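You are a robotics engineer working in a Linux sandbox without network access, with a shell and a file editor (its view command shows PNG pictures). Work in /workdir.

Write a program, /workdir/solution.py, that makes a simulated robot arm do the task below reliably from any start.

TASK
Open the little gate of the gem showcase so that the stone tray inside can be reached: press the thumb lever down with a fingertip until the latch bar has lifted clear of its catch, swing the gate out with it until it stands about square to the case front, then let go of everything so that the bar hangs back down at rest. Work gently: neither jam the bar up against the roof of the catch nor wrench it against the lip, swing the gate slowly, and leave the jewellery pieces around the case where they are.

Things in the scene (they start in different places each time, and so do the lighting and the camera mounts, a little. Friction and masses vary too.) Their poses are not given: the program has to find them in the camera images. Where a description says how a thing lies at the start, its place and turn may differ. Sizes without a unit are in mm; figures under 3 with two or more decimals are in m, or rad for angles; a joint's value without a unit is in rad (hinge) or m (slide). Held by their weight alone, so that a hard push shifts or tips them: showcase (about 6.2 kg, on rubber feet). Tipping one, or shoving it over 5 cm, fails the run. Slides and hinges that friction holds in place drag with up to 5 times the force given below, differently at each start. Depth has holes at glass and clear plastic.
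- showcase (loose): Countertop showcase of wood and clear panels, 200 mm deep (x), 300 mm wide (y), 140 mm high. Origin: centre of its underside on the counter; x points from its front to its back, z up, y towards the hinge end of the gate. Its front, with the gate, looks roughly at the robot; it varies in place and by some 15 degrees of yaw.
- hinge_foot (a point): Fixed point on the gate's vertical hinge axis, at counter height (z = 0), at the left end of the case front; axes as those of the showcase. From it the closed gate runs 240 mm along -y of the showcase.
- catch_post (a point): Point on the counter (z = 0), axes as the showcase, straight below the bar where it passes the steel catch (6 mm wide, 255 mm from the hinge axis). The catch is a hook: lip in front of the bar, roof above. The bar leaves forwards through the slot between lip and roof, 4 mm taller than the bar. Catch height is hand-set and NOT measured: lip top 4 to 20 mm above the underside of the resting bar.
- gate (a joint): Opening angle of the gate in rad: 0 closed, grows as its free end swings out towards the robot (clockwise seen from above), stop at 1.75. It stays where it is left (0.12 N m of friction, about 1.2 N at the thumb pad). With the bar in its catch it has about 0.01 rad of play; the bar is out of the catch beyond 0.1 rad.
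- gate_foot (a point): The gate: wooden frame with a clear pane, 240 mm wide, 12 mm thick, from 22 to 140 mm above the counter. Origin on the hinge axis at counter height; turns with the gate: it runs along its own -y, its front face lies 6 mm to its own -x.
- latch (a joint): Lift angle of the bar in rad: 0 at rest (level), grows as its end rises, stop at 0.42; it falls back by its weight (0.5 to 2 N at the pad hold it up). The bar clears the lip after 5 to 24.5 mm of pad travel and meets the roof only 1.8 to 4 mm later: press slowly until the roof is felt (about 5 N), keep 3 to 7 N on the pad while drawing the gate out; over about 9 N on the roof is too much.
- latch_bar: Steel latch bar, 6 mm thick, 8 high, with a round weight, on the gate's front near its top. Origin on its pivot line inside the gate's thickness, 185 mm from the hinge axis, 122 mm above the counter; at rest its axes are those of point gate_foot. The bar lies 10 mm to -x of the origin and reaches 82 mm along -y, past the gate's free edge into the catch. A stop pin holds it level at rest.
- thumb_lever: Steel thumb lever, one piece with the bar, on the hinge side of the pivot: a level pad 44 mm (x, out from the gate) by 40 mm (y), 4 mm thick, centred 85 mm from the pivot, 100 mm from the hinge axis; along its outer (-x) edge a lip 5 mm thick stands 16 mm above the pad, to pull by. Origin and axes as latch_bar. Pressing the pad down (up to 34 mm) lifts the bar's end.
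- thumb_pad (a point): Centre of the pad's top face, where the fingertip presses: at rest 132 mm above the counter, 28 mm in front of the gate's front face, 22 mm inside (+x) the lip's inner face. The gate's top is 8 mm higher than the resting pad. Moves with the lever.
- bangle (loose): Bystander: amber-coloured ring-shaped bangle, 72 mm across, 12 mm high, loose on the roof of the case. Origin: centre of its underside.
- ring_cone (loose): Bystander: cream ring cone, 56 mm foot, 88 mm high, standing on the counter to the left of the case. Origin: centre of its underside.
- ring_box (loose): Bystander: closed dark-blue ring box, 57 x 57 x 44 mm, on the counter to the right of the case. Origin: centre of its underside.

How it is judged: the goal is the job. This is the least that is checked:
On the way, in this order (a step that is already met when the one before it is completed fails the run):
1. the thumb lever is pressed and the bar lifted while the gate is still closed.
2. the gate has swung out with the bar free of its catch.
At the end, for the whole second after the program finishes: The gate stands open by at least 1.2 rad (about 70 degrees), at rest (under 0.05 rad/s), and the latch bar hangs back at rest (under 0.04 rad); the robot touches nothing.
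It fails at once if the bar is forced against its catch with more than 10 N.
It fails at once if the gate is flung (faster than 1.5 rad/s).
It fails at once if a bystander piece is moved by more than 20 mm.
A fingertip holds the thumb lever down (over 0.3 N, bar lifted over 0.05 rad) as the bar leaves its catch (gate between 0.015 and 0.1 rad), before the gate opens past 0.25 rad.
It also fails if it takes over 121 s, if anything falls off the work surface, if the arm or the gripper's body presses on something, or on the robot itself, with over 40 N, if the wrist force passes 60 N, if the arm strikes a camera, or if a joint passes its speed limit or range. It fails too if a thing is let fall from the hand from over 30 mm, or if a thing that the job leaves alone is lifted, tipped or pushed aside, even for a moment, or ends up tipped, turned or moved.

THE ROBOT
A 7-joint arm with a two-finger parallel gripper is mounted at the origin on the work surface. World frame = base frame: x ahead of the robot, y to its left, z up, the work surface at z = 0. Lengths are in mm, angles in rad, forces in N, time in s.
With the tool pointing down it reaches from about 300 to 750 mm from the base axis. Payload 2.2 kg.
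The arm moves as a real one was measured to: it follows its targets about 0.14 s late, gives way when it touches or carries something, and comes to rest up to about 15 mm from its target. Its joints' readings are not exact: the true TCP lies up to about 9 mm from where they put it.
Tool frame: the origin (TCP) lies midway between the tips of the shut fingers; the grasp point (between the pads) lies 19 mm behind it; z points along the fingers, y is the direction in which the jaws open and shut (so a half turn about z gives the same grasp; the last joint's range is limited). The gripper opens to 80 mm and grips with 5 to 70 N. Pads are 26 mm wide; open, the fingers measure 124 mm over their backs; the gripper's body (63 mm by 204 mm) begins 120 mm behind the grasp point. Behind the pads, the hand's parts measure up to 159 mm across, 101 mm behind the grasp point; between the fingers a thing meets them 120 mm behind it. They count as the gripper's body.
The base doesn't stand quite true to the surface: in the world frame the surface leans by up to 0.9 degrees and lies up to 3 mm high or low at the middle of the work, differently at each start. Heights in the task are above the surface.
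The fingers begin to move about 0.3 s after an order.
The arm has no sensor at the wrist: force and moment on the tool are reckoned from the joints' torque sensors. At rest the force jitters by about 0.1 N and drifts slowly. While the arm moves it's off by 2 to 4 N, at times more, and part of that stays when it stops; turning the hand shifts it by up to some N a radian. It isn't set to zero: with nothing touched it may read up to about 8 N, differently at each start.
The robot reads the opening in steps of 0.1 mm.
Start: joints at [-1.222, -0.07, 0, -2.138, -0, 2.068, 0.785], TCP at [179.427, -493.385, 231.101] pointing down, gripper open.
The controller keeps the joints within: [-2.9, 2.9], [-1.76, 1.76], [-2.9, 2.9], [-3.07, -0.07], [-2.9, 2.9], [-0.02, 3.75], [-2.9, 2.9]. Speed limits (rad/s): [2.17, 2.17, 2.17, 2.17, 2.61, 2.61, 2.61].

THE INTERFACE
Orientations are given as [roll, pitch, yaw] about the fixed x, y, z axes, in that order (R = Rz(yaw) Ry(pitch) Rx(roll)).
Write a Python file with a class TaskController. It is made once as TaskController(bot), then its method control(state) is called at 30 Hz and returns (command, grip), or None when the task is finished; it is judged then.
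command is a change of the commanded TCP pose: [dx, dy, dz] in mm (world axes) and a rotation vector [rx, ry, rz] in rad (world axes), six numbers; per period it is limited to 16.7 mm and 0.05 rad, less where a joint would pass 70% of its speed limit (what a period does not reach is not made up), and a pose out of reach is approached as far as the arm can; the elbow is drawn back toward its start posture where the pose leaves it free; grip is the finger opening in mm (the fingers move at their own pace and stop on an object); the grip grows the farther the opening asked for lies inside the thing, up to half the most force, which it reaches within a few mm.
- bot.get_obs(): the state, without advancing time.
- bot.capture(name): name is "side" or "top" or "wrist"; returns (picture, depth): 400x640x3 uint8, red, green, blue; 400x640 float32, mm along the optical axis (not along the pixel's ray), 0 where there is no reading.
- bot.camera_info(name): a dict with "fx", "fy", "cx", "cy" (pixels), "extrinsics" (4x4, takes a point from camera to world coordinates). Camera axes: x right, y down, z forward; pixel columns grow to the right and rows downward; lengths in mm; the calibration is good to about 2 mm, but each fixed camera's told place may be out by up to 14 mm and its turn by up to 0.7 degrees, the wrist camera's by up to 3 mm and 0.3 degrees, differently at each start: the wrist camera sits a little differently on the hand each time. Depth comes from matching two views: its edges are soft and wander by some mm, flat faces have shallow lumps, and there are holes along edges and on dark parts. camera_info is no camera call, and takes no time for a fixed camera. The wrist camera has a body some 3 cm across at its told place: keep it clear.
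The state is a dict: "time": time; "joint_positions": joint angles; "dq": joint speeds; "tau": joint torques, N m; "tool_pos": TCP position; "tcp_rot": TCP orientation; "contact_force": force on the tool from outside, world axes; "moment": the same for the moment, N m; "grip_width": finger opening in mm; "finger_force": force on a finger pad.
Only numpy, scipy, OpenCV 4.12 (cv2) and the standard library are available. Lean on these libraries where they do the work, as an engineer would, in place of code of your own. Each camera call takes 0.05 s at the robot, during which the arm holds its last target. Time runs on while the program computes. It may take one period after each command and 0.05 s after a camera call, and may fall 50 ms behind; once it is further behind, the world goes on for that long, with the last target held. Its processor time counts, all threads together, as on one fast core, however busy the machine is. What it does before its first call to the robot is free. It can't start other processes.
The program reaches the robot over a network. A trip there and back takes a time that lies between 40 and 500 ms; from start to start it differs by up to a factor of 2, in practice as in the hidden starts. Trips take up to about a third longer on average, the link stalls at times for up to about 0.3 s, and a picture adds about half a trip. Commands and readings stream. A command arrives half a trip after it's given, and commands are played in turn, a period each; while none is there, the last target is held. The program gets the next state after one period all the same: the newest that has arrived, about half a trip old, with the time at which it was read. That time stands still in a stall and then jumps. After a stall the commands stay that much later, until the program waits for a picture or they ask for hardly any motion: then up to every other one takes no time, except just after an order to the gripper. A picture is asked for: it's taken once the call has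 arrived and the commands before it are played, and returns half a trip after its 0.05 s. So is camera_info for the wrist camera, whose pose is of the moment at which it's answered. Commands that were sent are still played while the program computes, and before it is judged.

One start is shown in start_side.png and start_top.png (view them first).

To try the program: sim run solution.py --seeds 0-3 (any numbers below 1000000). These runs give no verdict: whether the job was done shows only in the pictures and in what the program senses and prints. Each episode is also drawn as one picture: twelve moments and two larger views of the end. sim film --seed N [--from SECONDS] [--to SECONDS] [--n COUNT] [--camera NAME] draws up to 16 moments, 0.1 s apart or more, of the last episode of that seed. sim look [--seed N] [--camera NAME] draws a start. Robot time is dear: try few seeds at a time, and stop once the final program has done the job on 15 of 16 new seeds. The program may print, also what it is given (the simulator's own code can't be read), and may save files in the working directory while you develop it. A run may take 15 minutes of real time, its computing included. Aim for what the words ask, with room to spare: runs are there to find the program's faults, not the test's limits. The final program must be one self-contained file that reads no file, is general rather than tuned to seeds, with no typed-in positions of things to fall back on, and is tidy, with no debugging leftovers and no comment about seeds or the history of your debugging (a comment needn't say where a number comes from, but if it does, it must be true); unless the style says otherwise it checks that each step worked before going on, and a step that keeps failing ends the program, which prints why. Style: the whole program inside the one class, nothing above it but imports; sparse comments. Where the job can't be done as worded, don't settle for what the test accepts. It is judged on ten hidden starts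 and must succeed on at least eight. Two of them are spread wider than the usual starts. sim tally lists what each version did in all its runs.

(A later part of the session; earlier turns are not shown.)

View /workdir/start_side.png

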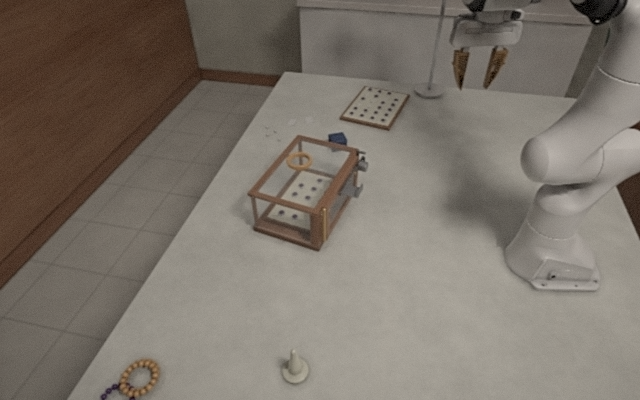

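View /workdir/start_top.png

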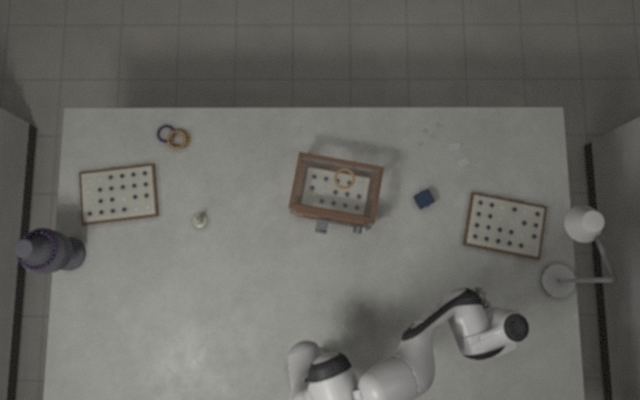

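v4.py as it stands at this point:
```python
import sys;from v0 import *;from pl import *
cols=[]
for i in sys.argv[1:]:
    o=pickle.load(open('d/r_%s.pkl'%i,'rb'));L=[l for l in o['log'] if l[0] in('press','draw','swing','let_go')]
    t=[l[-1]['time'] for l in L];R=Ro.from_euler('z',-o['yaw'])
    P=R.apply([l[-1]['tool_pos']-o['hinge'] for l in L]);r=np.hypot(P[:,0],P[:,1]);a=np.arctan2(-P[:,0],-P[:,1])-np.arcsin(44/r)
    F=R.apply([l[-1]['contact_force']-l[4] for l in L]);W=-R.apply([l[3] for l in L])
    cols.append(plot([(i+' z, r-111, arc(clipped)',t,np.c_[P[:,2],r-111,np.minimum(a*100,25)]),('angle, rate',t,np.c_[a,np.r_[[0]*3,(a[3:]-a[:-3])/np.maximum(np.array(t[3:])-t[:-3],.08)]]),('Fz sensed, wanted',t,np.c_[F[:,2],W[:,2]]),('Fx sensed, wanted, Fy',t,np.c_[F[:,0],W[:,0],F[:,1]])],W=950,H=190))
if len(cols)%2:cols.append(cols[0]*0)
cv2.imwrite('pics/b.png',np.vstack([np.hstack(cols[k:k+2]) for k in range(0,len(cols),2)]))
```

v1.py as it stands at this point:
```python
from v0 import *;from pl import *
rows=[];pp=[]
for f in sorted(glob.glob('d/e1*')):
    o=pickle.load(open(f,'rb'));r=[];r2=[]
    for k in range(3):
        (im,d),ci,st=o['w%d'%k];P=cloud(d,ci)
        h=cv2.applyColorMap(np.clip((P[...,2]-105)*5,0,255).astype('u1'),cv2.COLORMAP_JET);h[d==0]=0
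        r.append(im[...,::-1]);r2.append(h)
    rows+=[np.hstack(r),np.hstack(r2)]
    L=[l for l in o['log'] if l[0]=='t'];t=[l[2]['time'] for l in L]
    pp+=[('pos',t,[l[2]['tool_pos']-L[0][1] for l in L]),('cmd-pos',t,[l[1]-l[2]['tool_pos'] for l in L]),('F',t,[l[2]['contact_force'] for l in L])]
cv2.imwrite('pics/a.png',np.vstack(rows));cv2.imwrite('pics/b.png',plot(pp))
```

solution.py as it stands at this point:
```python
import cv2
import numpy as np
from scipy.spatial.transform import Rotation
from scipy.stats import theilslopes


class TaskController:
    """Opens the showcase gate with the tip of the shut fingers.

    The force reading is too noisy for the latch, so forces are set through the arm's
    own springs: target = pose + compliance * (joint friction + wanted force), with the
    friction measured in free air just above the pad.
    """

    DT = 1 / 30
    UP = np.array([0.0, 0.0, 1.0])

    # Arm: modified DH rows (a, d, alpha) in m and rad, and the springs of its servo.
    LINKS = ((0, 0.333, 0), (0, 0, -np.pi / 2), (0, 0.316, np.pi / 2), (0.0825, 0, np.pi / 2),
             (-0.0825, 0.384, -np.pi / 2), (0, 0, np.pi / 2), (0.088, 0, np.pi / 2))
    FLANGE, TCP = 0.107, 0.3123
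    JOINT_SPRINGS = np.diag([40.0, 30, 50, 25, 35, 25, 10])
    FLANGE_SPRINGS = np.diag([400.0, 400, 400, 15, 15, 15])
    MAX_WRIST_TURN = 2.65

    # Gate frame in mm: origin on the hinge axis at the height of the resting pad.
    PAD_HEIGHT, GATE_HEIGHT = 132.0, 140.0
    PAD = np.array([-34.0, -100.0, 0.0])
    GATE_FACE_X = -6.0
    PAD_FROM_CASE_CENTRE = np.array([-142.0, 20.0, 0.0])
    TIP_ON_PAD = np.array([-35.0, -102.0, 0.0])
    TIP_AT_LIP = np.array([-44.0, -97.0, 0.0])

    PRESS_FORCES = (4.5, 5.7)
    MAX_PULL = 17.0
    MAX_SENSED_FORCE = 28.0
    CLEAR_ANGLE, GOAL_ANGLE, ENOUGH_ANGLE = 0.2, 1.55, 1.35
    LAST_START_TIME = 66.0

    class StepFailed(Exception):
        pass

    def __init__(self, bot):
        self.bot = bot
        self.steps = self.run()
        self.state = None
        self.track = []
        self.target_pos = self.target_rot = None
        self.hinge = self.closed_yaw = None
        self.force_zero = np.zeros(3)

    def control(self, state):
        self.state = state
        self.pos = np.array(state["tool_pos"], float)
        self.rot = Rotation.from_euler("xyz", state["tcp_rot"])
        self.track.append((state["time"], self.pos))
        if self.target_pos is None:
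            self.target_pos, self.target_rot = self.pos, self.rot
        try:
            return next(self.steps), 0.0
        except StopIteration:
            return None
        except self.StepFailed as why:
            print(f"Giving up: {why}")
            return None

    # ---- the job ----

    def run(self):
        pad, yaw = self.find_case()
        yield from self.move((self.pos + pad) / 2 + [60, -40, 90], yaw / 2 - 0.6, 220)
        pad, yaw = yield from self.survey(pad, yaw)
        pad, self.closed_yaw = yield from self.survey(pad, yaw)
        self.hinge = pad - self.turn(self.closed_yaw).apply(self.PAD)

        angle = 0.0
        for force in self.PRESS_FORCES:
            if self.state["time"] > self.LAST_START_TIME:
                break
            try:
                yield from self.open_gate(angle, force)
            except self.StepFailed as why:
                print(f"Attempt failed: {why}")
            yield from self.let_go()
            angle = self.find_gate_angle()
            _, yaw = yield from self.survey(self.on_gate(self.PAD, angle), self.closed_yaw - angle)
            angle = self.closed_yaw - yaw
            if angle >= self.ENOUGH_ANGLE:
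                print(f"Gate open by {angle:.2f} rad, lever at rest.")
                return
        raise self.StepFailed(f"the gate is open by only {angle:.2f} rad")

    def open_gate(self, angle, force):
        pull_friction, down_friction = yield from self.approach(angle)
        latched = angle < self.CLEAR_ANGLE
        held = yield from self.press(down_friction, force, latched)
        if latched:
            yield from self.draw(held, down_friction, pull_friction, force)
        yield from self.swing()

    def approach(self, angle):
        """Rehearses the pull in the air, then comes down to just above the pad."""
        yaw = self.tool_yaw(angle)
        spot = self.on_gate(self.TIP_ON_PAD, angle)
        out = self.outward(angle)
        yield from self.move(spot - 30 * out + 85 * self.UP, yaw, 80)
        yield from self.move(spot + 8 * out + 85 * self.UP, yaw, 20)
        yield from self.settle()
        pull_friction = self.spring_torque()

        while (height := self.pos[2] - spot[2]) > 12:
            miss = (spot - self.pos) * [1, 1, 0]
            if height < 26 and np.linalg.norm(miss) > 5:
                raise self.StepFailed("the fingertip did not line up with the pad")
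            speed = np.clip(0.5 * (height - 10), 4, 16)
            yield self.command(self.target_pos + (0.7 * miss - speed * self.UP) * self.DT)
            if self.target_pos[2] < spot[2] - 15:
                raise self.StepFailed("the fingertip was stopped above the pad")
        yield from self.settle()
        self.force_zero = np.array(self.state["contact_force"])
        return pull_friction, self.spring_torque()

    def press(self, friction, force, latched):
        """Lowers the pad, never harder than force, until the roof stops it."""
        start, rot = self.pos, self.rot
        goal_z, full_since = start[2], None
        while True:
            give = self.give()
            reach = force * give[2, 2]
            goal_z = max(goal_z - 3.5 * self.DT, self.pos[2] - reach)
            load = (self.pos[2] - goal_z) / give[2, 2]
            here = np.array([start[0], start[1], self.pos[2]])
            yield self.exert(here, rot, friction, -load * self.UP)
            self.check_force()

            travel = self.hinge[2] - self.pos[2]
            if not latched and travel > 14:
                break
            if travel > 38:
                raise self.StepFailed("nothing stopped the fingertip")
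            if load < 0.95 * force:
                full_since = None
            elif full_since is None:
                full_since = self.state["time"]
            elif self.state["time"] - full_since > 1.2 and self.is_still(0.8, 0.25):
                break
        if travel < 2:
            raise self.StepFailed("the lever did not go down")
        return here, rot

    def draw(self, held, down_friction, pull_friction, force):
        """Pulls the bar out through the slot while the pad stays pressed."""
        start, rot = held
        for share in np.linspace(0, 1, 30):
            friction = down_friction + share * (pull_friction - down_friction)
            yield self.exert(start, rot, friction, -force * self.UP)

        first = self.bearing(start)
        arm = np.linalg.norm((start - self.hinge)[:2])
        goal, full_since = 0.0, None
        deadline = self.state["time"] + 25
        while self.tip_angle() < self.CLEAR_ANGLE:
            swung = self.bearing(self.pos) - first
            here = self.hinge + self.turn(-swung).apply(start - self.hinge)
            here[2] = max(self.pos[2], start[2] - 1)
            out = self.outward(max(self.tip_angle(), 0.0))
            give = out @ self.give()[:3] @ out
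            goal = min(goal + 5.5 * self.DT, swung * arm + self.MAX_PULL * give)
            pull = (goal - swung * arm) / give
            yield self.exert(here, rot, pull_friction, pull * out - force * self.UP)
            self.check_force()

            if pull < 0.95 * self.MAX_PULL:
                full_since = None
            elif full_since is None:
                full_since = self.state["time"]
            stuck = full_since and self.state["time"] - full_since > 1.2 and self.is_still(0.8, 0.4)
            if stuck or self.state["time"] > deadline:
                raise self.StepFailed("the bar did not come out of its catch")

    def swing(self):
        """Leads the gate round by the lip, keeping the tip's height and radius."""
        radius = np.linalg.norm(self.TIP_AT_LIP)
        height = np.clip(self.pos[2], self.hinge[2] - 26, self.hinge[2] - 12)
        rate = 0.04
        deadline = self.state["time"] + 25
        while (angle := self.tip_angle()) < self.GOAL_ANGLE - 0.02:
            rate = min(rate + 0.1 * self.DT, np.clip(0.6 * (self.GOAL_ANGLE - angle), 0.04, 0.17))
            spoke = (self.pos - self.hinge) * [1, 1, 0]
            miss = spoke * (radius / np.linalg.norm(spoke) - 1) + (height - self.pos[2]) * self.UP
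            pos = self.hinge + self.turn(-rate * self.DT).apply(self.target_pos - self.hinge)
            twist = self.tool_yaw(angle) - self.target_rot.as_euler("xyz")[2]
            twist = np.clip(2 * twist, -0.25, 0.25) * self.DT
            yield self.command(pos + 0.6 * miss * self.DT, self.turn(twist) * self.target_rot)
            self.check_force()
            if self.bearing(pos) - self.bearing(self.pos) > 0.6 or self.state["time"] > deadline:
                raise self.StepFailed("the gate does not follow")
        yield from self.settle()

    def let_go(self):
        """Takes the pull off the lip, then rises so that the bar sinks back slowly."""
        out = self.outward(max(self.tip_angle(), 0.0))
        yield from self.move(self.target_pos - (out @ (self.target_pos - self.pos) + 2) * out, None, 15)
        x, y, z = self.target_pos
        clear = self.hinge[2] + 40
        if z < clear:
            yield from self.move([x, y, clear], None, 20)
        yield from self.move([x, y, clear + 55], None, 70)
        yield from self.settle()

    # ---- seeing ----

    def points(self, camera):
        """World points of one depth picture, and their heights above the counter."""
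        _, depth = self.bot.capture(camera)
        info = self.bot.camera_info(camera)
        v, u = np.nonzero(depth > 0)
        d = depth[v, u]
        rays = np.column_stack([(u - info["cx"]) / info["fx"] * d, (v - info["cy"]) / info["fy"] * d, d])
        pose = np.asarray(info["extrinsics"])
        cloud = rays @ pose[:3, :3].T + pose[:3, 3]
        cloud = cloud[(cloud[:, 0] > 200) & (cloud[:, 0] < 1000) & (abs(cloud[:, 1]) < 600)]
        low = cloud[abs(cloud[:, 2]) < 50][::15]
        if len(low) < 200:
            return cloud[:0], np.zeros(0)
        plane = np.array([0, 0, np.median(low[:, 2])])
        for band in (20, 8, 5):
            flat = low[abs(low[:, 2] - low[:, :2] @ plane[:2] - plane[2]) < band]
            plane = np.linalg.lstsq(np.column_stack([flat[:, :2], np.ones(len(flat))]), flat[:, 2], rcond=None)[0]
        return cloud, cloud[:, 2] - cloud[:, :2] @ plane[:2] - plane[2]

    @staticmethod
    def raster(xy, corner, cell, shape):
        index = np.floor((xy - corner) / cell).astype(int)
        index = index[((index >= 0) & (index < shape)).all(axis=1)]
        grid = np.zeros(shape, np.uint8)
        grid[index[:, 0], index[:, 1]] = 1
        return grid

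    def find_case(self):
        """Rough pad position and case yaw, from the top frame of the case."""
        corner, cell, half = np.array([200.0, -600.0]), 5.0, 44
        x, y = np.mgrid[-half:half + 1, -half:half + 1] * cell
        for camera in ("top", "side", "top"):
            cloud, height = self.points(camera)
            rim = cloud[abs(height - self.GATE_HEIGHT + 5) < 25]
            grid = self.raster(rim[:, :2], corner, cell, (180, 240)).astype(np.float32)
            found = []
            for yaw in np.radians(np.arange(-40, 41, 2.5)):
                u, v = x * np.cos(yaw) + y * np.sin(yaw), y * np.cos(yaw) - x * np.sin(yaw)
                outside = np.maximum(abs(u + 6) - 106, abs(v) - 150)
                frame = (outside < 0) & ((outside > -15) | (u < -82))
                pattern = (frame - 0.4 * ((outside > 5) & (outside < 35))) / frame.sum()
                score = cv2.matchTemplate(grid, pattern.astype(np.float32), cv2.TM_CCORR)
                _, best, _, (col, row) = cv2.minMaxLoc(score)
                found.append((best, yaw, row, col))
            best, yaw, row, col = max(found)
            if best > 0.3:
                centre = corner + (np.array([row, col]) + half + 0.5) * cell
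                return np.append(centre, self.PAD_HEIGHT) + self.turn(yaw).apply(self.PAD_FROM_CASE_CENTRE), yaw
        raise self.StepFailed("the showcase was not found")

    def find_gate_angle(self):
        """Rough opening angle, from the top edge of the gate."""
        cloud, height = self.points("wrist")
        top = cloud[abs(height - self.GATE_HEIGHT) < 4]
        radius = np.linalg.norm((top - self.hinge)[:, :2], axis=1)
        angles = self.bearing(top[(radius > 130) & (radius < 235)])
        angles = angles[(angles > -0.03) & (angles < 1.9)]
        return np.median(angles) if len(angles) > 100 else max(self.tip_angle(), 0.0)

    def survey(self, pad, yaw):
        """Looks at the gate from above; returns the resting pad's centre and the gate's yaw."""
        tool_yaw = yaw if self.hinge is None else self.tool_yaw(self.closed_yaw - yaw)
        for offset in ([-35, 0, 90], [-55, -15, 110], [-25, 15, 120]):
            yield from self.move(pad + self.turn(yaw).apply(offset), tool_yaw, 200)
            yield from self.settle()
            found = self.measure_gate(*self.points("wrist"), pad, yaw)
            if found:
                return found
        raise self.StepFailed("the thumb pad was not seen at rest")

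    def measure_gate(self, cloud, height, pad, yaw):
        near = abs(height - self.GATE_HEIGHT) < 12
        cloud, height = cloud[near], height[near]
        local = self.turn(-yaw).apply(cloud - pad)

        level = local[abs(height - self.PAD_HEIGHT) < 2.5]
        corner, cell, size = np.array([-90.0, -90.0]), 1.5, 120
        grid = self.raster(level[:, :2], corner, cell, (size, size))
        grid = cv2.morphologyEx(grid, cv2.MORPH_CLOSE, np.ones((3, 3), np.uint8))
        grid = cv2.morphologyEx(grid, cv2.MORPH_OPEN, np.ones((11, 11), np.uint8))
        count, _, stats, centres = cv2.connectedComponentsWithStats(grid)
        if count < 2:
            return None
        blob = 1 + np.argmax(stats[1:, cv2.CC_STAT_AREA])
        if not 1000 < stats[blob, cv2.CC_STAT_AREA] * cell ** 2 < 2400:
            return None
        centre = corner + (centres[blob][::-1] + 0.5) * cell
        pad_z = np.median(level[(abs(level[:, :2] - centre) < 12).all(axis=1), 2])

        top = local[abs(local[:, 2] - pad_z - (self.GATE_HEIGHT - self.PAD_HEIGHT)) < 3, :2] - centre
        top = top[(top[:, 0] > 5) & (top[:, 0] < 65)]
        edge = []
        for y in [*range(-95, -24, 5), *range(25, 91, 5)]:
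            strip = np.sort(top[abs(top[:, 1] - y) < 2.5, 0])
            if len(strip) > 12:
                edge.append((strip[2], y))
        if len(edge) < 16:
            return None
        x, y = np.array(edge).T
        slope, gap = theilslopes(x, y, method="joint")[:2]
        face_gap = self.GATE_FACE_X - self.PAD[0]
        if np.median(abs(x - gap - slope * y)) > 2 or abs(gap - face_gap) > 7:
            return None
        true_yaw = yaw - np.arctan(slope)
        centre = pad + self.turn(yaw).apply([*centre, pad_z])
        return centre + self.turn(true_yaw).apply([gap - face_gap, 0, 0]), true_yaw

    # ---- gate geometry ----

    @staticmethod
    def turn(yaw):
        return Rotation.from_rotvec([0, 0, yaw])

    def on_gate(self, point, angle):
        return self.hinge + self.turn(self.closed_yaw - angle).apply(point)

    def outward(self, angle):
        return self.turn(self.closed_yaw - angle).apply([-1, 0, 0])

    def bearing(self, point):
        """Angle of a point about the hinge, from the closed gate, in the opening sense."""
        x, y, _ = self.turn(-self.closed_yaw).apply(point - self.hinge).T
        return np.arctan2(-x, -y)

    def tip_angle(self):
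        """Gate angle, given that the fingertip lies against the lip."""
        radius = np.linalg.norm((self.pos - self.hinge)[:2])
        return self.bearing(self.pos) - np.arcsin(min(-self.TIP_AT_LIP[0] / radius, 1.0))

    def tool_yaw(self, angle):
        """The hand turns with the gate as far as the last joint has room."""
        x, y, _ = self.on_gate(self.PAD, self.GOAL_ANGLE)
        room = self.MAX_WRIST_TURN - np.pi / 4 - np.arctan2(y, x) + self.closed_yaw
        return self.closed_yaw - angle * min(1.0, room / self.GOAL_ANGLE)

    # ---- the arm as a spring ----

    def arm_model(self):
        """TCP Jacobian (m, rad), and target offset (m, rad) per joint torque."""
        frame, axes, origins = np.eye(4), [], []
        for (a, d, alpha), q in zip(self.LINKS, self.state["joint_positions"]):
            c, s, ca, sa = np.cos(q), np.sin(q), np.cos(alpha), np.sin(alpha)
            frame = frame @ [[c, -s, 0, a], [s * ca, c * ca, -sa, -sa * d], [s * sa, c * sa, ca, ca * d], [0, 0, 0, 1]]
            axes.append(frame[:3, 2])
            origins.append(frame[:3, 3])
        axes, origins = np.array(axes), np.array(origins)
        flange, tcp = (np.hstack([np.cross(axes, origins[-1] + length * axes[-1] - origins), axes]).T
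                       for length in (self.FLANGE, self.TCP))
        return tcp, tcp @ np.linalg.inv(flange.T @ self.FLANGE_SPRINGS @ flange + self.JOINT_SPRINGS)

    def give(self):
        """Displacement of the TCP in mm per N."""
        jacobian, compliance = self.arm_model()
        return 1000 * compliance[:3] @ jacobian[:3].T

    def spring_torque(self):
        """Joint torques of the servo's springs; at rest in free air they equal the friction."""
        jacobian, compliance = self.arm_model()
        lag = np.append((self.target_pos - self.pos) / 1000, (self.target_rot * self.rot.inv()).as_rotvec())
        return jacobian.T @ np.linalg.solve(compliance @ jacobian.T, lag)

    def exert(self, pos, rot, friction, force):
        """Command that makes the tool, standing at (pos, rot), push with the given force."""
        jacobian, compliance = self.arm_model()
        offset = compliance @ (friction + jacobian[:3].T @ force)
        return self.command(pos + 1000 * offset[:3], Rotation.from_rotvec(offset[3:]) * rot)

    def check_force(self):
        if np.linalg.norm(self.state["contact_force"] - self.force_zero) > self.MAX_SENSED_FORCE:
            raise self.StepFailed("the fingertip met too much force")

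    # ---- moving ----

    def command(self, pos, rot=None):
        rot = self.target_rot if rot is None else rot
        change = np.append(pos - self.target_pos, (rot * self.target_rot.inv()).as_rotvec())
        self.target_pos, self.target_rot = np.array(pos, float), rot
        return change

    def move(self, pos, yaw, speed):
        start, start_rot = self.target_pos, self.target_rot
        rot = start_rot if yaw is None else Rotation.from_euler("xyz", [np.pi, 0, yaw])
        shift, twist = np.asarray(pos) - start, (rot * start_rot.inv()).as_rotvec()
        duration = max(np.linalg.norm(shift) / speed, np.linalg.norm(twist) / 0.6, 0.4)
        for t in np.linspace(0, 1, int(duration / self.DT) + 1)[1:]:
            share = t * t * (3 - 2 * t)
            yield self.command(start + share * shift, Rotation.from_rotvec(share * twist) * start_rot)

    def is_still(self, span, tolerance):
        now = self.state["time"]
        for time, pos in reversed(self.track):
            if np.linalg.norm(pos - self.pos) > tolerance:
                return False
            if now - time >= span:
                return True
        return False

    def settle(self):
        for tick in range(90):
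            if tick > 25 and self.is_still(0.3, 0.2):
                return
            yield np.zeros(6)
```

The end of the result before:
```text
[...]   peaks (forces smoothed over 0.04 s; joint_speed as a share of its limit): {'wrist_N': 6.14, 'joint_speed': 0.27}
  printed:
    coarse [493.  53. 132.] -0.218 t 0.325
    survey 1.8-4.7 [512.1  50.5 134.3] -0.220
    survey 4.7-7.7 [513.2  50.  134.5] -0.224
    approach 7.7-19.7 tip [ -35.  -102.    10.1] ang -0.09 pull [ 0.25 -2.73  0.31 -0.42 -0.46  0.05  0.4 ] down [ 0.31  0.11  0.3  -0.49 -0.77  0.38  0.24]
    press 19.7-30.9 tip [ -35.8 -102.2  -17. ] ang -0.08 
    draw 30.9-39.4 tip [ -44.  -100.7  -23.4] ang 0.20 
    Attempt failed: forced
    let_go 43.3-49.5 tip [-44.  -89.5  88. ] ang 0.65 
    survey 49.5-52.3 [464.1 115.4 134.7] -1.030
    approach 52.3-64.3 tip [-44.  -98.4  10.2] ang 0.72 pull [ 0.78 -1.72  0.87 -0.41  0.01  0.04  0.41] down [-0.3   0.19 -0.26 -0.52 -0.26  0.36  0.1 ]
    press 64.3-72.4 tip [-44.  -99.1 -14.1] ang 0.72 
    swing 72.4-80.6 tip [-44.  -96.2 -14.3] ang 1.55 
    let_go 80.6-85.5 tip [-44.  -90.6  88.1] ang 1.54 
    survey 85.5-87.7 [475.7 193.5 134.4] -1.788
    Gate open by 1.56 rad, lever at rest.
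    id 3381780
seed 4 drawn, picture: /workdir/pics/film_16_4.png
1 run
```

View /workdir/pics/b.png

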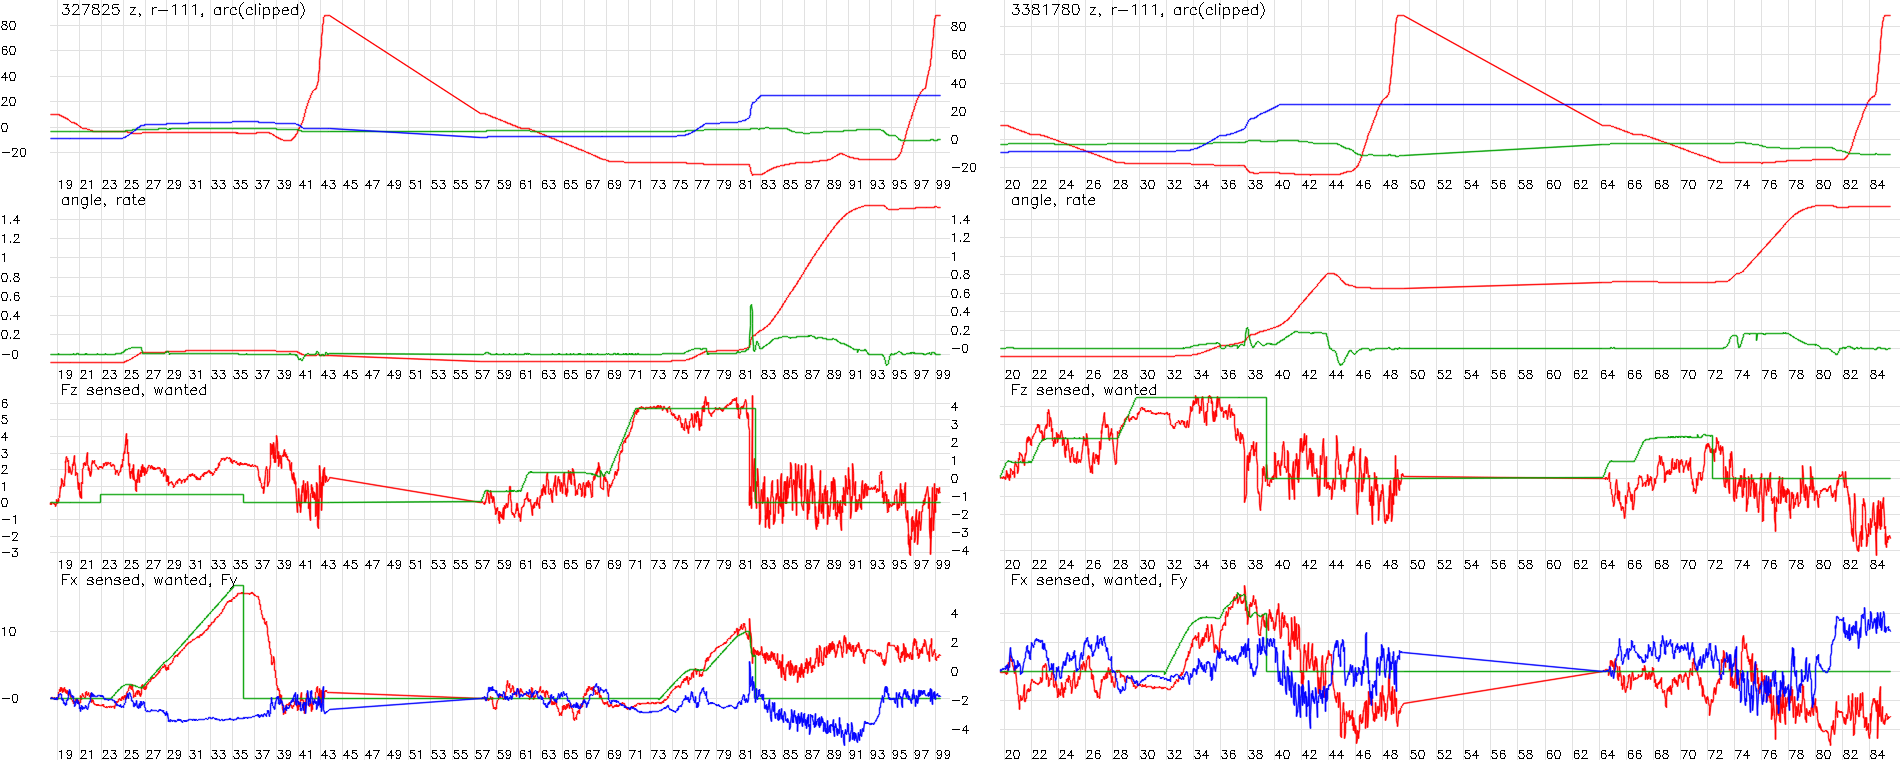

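```bash
cd /workdir; python3 - <<'E'
s=open('solution.py').read()
def rep(a,b):
    global s
    assert s.count(a)==1,a
    s=s.replace(a,b)
rep('''follow")
        yield from self.settle()
''','''follow")
''')
rep('''        """Takes the pull off the lip, then rises so that the bar sinks back slowly."""
''','''        """Takes the load off the lever, then rises so that the bar sinks back slowly."""
        yield from self.settle()
''')
rep("self.move(self.target_pos - (out @ (self.target_pos - self.pos) + 2) * out, None, 15)","self.move(self.pos - 2 * out + 6 * self.UP, self.rot.as_euler(\"xyz\")[2], 15)")
rep("-44.0, -97.0","-44.0, -98.0")
rep("        self.state = None\n","        self.state = self.pos = self.rot = None\n")
open('solution.py','w').write(s)
E
cat solution.py tail.py > dev.py; sim run dev.py --seeds 100-103 | tee out.txt; python3 v4.py $(awk '$1=="id"{print $2}' out.txt)
```

View /workdir/pics/b.png

```text
seed 100: ran (60.54 s)
  peaks (forces smoothed over 0.04 s; joint_speed as a share of its limit): {'wrist_N': 6.88, 'joint_speed': 0.21}
  printed:
    coarse [524.  84. 132.] 0.131 t 0.2167
    survey 1.8-4.8 [535.6 106.1 133.4] 0.135
    survey 4.8-7.0 [535.8 105.6 133.5] 0.128
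    approach 7.0-18.8 tip [ -35.  -102.    10.3] ang -0.09 pull [ 0.32 -2.82  0.31 -0.42 -0.34  0.25  0.41] down [ 0.39  0.03  0.29 -0.48 -0.45  0.38  0.39]
    press 18.8-32.5 tip [ -35.6 -102.5  -25.4] ang -0.08 
    draw 32.5-40.7 tip [-44.  -99.3 -32.5] ang 0.20 
    swing 40.7-50.4 tip [ -44.  -100.5  -25.5] ang 1.53 
    let_go 50.4-56.9 tip [-44.  -97.1  88.1] ang 1.54 
    survey 56.9-58.7 [452.2 227.6 133.9] -1.404
    Gate open by 1.53 rad, lever at rest.
    id 1918153
seed 101: ran (58.04 s, 0.05 s of it while the program computed)
  peaks (forces smoothed over 0.04 s; joint_speed as a share of its limit): {'wrist_N': 7.24, 'joint_speed': 0.19}
  printed:
    coarse [563. -81. 132.] -0.305 t 0.25
    survey 1.6-4.5 [567.4 -75.6 134.1] -0.329
    survey 4.5-6.5 [568.1 -76.6 134.3] -0.316
    approach 6.5-18.3 tip [ -35.  -102.    10.5] ang -0.09 pull [ 0.14 -2.8   0.13 -0.38 -0.21  0.39  0.  ] down [ 0.17  0.04  0.13 -0.43 -0.22  0.38 -0.09]
    press 18.3-29.4 tip [ -35.3 -101.6  -16.1] ang -0.09 
    draw 29.4-38.1 tip [ -44.  -100.   -23.7] ang 0.20 
    swing 38.1-47.8 tip [ -44.  -100.   -23.9] ang 1.53 
    let_go 47.8-54.2 tip [-44.  -98.3  88.3] ang 1.56 
    survey 54.2-56.1 [544.5  69.6 132.7] -1.860
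    Gate open by 1.54 rad, lever at rest.
    id 2517504
seed 102: ran (61.76 s, 0.07 s of it while the program computed)
  peaks (forces smoothed over 0.04 s; joint_speed as a share of its limit): {'wrist_N': 7.44, 'joint_speed': 0.25}
  printed:
    coarse [429.  95. 132.] 0.087 t 0.35
    survey 1.8-4.8 [420.3  84.6 131. ] 0.055
    survey 4.8-8.2 [420.4  84.2 131.2] 0.052
    approach 8.2-20.3 tip [ -35. -102.   10.] ang -0.09 pull [ 0.2  -2.54  0.51 -0.44 -0.56 -0.3   0.36] down [ 0.27  0.29  0.56 -0.53 -0.62  0.38  0.37]
    press 20.3-32.0 tip [ -35.8 -102.   -19.7] ang -0.08 
    draw 32.0-40.8 tip [ -44.  -101.2  -25.3] ang 0.20 
    swing 40.8-50.2 tip [-44.  -99.4 -25.5] ang 1.53 
    let_go 50.2-57.2 tip [-44.  -97.3  87.9] ang 1.56 
    survey 57.2-59.4 [343.9 210.6 132. ] -1.493
    Gate open by 1.55 rad, lever at rest.
    id 1132288
seed 103: ran (61.66 s, 0.05 s of it while the program computed)
  peaks (forces smoothed over 0.04 s; joint_speed as a share of its limit): {'wrist_N': 7.42, 'joint_speed': 0.19}
  printed:
    coarse [ 465. -135.  132.] 0.262 t 0.225
    survey 1.5-4.8 [ 460.5 -167.8  131. ] 0.242
    survey 4.8-7.0 [ 460.7 -168.1  130.7] 0.248
    approach 7.0-18.9 tip [ -35.  -102.    10.3] ang -0.09 pull [ 0.06 -2.55  0.12 -0.39 -0.71  0.03 -0.39] down [ 0.08  0.28  0.13 -0.45 -0.78  0.39 -0.27]
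    press 18.9-32.0 tip [ -35.2 -102.   -23.8] ang -0.09 
    draw 32.0-40.5 tip [-44.  -96.8 -30.1] ang 0.20 
    swing 40.5-49.8 tip [-44.  -98.4 -27.1] ang 1.53 
    let_go 49.8-58.0 tip [-44.  -94.3  88. ] ang 1.58 
    survey 58.0-59.7 [361.2 -52.9 130. ] -1.328
    Gate open by 1.58 rad, lever at rest.
    id 667740
seed 100 drawn, picture: /workdir/pics/film_20_100.png
seed 101 drawn, picture: /workdir/pics/film_20_101.png
seed 102 drawn, picture: /workdir/pics/film_20_102.png
seed 103 drawn, picture: /workdir/pics/film_20_103.png
4 run
```

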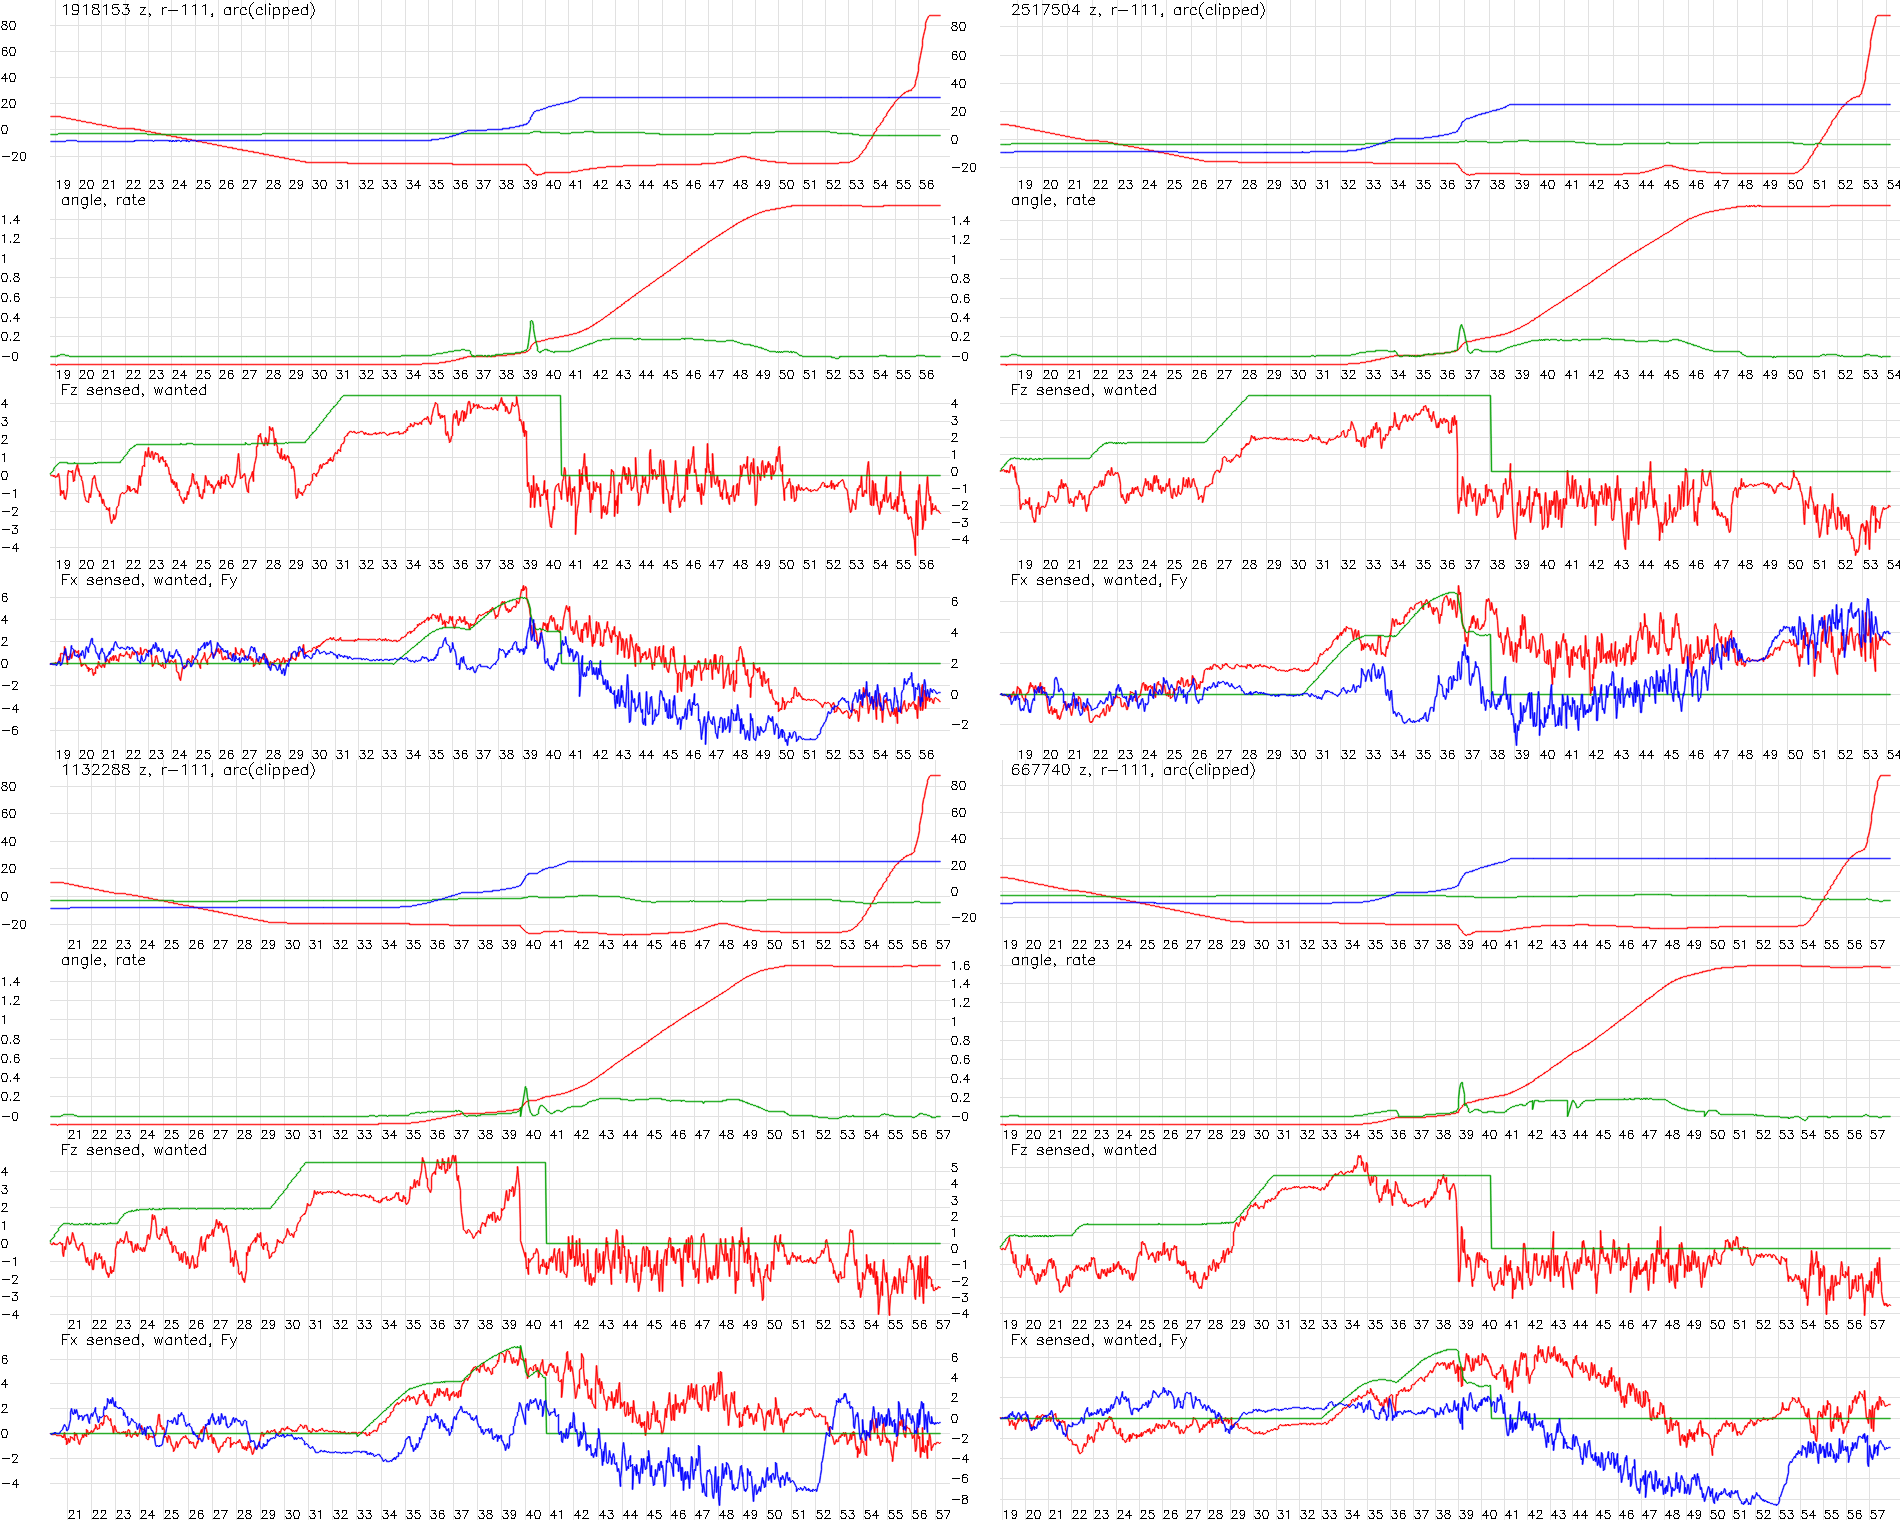

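```bash
cd /workdir; sim run solution.py --seeds 104-109 | tee o1.txt | grep -v drawn; sim run solution.py --seeds 110-115 | tee o2.txt | grep -v drawn
python3 - <<'E'
import cv2,numpy as np,re
fs=re.findall(r'picture: (\S+)',open('out.txt').read()+open('o1.txt').read()+open('o2.txt').read())
T=[]
for f in fs:
    im=cv2.imread(f);x=cv2.resize(im[675:],(640,240),interpolation=cv2.INTER_AREA);cv2.putText(x,f[-7:-4],(270,230),0,.6,(0,255,255),2);T.append(x)
while len(T)%3:T.append(T[0]*0)
cv2.imwrite('pics/a.png',np.vstack([np.hstack(T[i:i+3]) for i in range(0,len(T),3)]))
E
```

View /workdir/pics/a.png

```text
seed 104: ran (60.84 s)
  peaks (forces smoothed over 0.04 s; joint_speed as a share of its limit): {'wrist_N': 7.72, 'joint_speed': 0.24}
  printed:
    Gate open by 1.55 rad, lever at rest.
seed 105: ran (57.69 s, 0.06 s of it while the program computed)
  peaks (forces smoothed over 0.04 s; joint_speed as a share of its limit): {'wrist_N': 7.61, 'joint_speed': 0.2}
  printed:
    Gate open by 1.52 rad, lever at rest.
seed 106: ran (60.44 s)
  peaks (forces smoothed over 0.04 s; joint_speed as a share of its limit): {'wrist_N': 5.6, 'joint_speed': 0.2}
  printed:
    Gate open by 1.54 rad, lever at rest.
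seed 107: ran (60.24 s)
  peaks (forces smoothed over 0.04 s; joint_speed as a share of its limit): {'wrist_N': 8.63, 'joint_speed': 0.22}
  printed:
    Gate open by 1.53 rad, lever at rest.
seed 108: ran (57.74 s)
  peaks (forces smoothed over 0.04 s; joint_speed as a share of its limit): {'wrist_N': 7.29, 'joint_speed': 0.22}
  printed:
    Gate open by 1.56 rad, lever at rest.
seed 109: ran (59.93 s)
  peaks (forces smoothed over 0.04 s; joint_speed as a share of its limit): {'wrist_N': 6.44, 'joint_speed': 0.24}
  printed:
    Gate open by 1.54 rad, lever at rest.
6 run
seed 110: ran (59.51 s, 0.05 s of it while the program computed)
  peaks (forces smoothed over 0.04 s; joint_speed as a share of its limit): {'wrist_N': 7.84, 'joint_speed': 0.21}
  printed:
    Gate open by 1.54 rad, lever at rest.
seed 111: ran (64.0 s)
  peaks (forces smoothed over 0.04 s; joint_speed as a share of its limit): {'wrist_N': 8.84, 'joint_speed': 0.2}
  printed:
    Gate open by 1.56 rad, lever at rest.
seed 112: ran (58.64 s)
  peaks (forces smoothed over 0.04 s; joint_speed as a share of its limit): {'wrist_N': 7.68, 'joint_speed': 0.2}
  printed:
    Gate open by 1.53 rad, lever at rest.
seed 113: ran (58.24 s, 0.05 s of it while the program computed)
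  peaks (forces smoothed over 0.04 s; joint_speed as a share of its limit): {'wrist_N': 6.67, 'joint_speed': 0.21}
  printed:
    Gate open by 1.52 rad, lever at rest.
seed 114: ran (58.92 s)
  peaks (forces smoothed over 0.04 s; joint_speed as a share of its limit): {'wrist_N': 8.4, 'joint_speed': 0.2}
  printed:
    Gate open by 1.53 rad, lever at rest.
seed 115: ran (57.19 s)
  peaks (forces smoothed over 0.04 s; joint_speed as a share of its limit): {'wrist_N': 6.41, 'joint_speed': 0.21}
  printed:
    Gate open by 1.59 rad, lever at rest.
6 run
```

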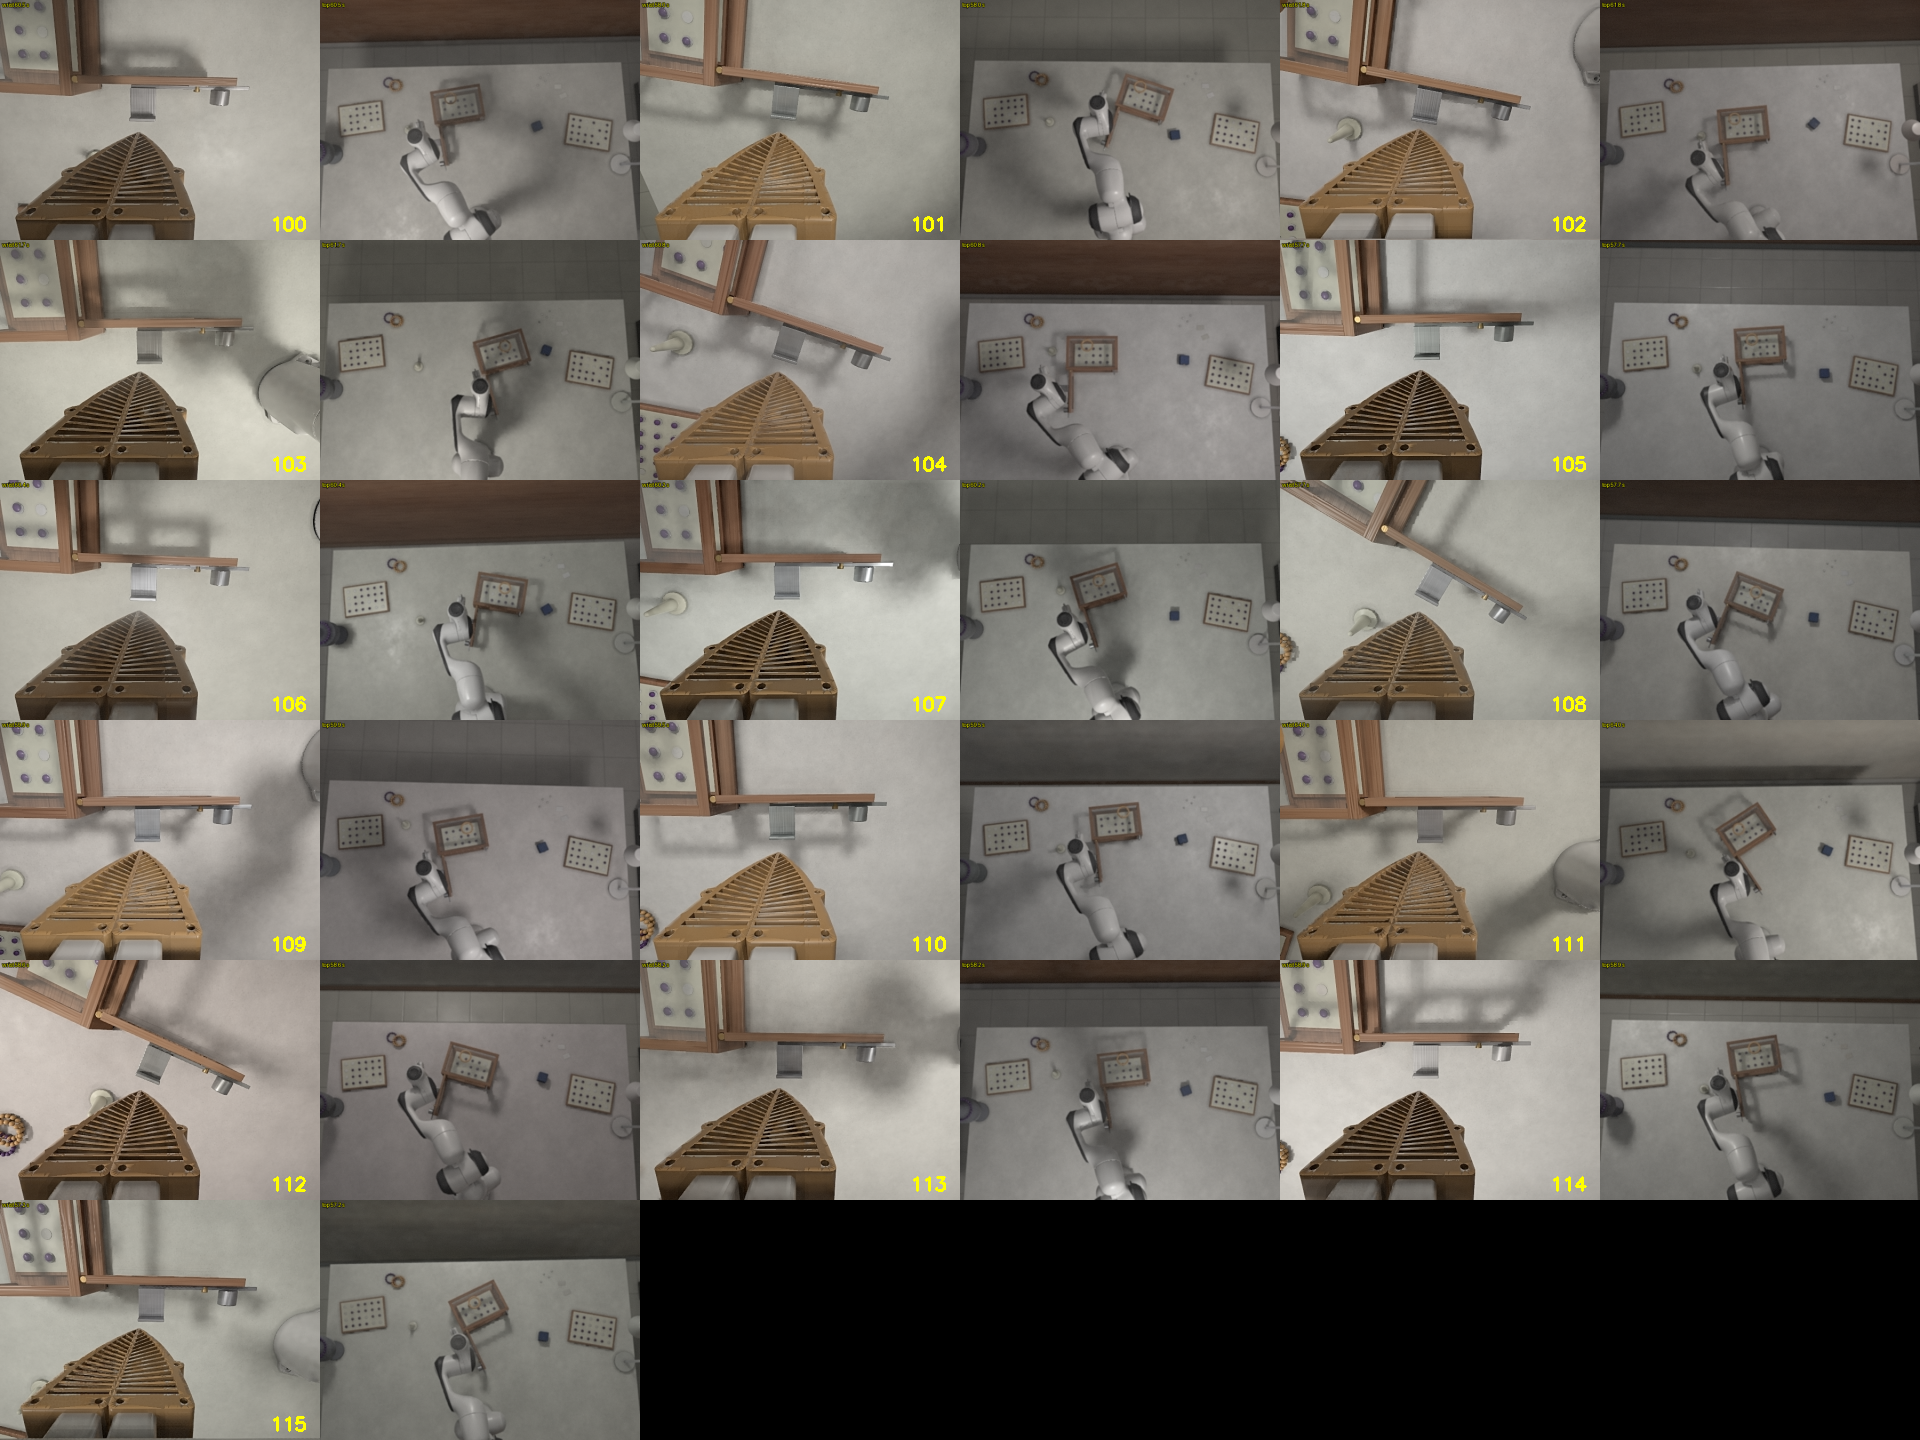

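```bash
cd /workdir; sim tally; mkdir -p dev && mv base.py e0.py e1.py f1.py f2.py dev.py tail.py v?.py kin.py pl.py o*.txt d dev/; rm -rf __pycache__; ls; grep -n "#\|print\|open(" solution.py
```

```text
version 1, e0.py: 4 runs, on seeds 0-3; peak wrist force 0 N, highest fall 0 mm, largest shift of a thing to be left alone 0 mm
version 2, e1.py: 2 runs, on seeds 0-1; peak wrist force 2 N, highest fall 0 mm, largest shift of a thing to be left alone 0 mm
version 3, dev.py: 2 runs, on seeds 0-1; peak wrist force 10 N, highest fall 0 mm, largest shift of a thing to be left alone 0 mm
version 4, dev.py: 6 runs, on seeds 2-7; peak wrist force 9 N, highest fall 0 mm, largest shift of a thing to be left alone 0 mm
version 5, f1.py: 1 runs, on seeds 6; peak wrist force 17 N, highest fall 0 mm, largest shift of a thing to be left alone 0 mm
version 6, f2.py: 1 runs, on seeds 4; peak wrist force 6 N, highest fall 0 mm, largest shift of a thing to be left alone 0 mm
version 7, dev.py: 4 runs, on seeds 100-103; peak wrist force 7 N, highest fall 0 mm, largest shift of a thing to be left alone 0 mm
version 8, solution.py as it stands: 12 runs, on seeds 104-115; peak wrist force 9 N, highest fall 0 mm, largest shift of a thing to be left alone 0 mm
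dev
pics
solution.py
start_side.png
start_top.png
18:    # Arm: modified DH rows (a, d, alpha) in m and rad, and the springs of its servo.
26:    # Gate frame in mm: origin on the hinge axis at the height of the resting pad.
64:            print(f"Giving up: {why}")
67:    # ---- the job ----
83:                print(f"Attempt failed: {why}")
89:                print(f"Gate open by {angle:.2f} rad, lever at rest.")
211:    # ---- seeing ----
320:    # ---- gate geometry ----
348:    # ---- the arm as a spring ----
384:    # ---- moving ----
```

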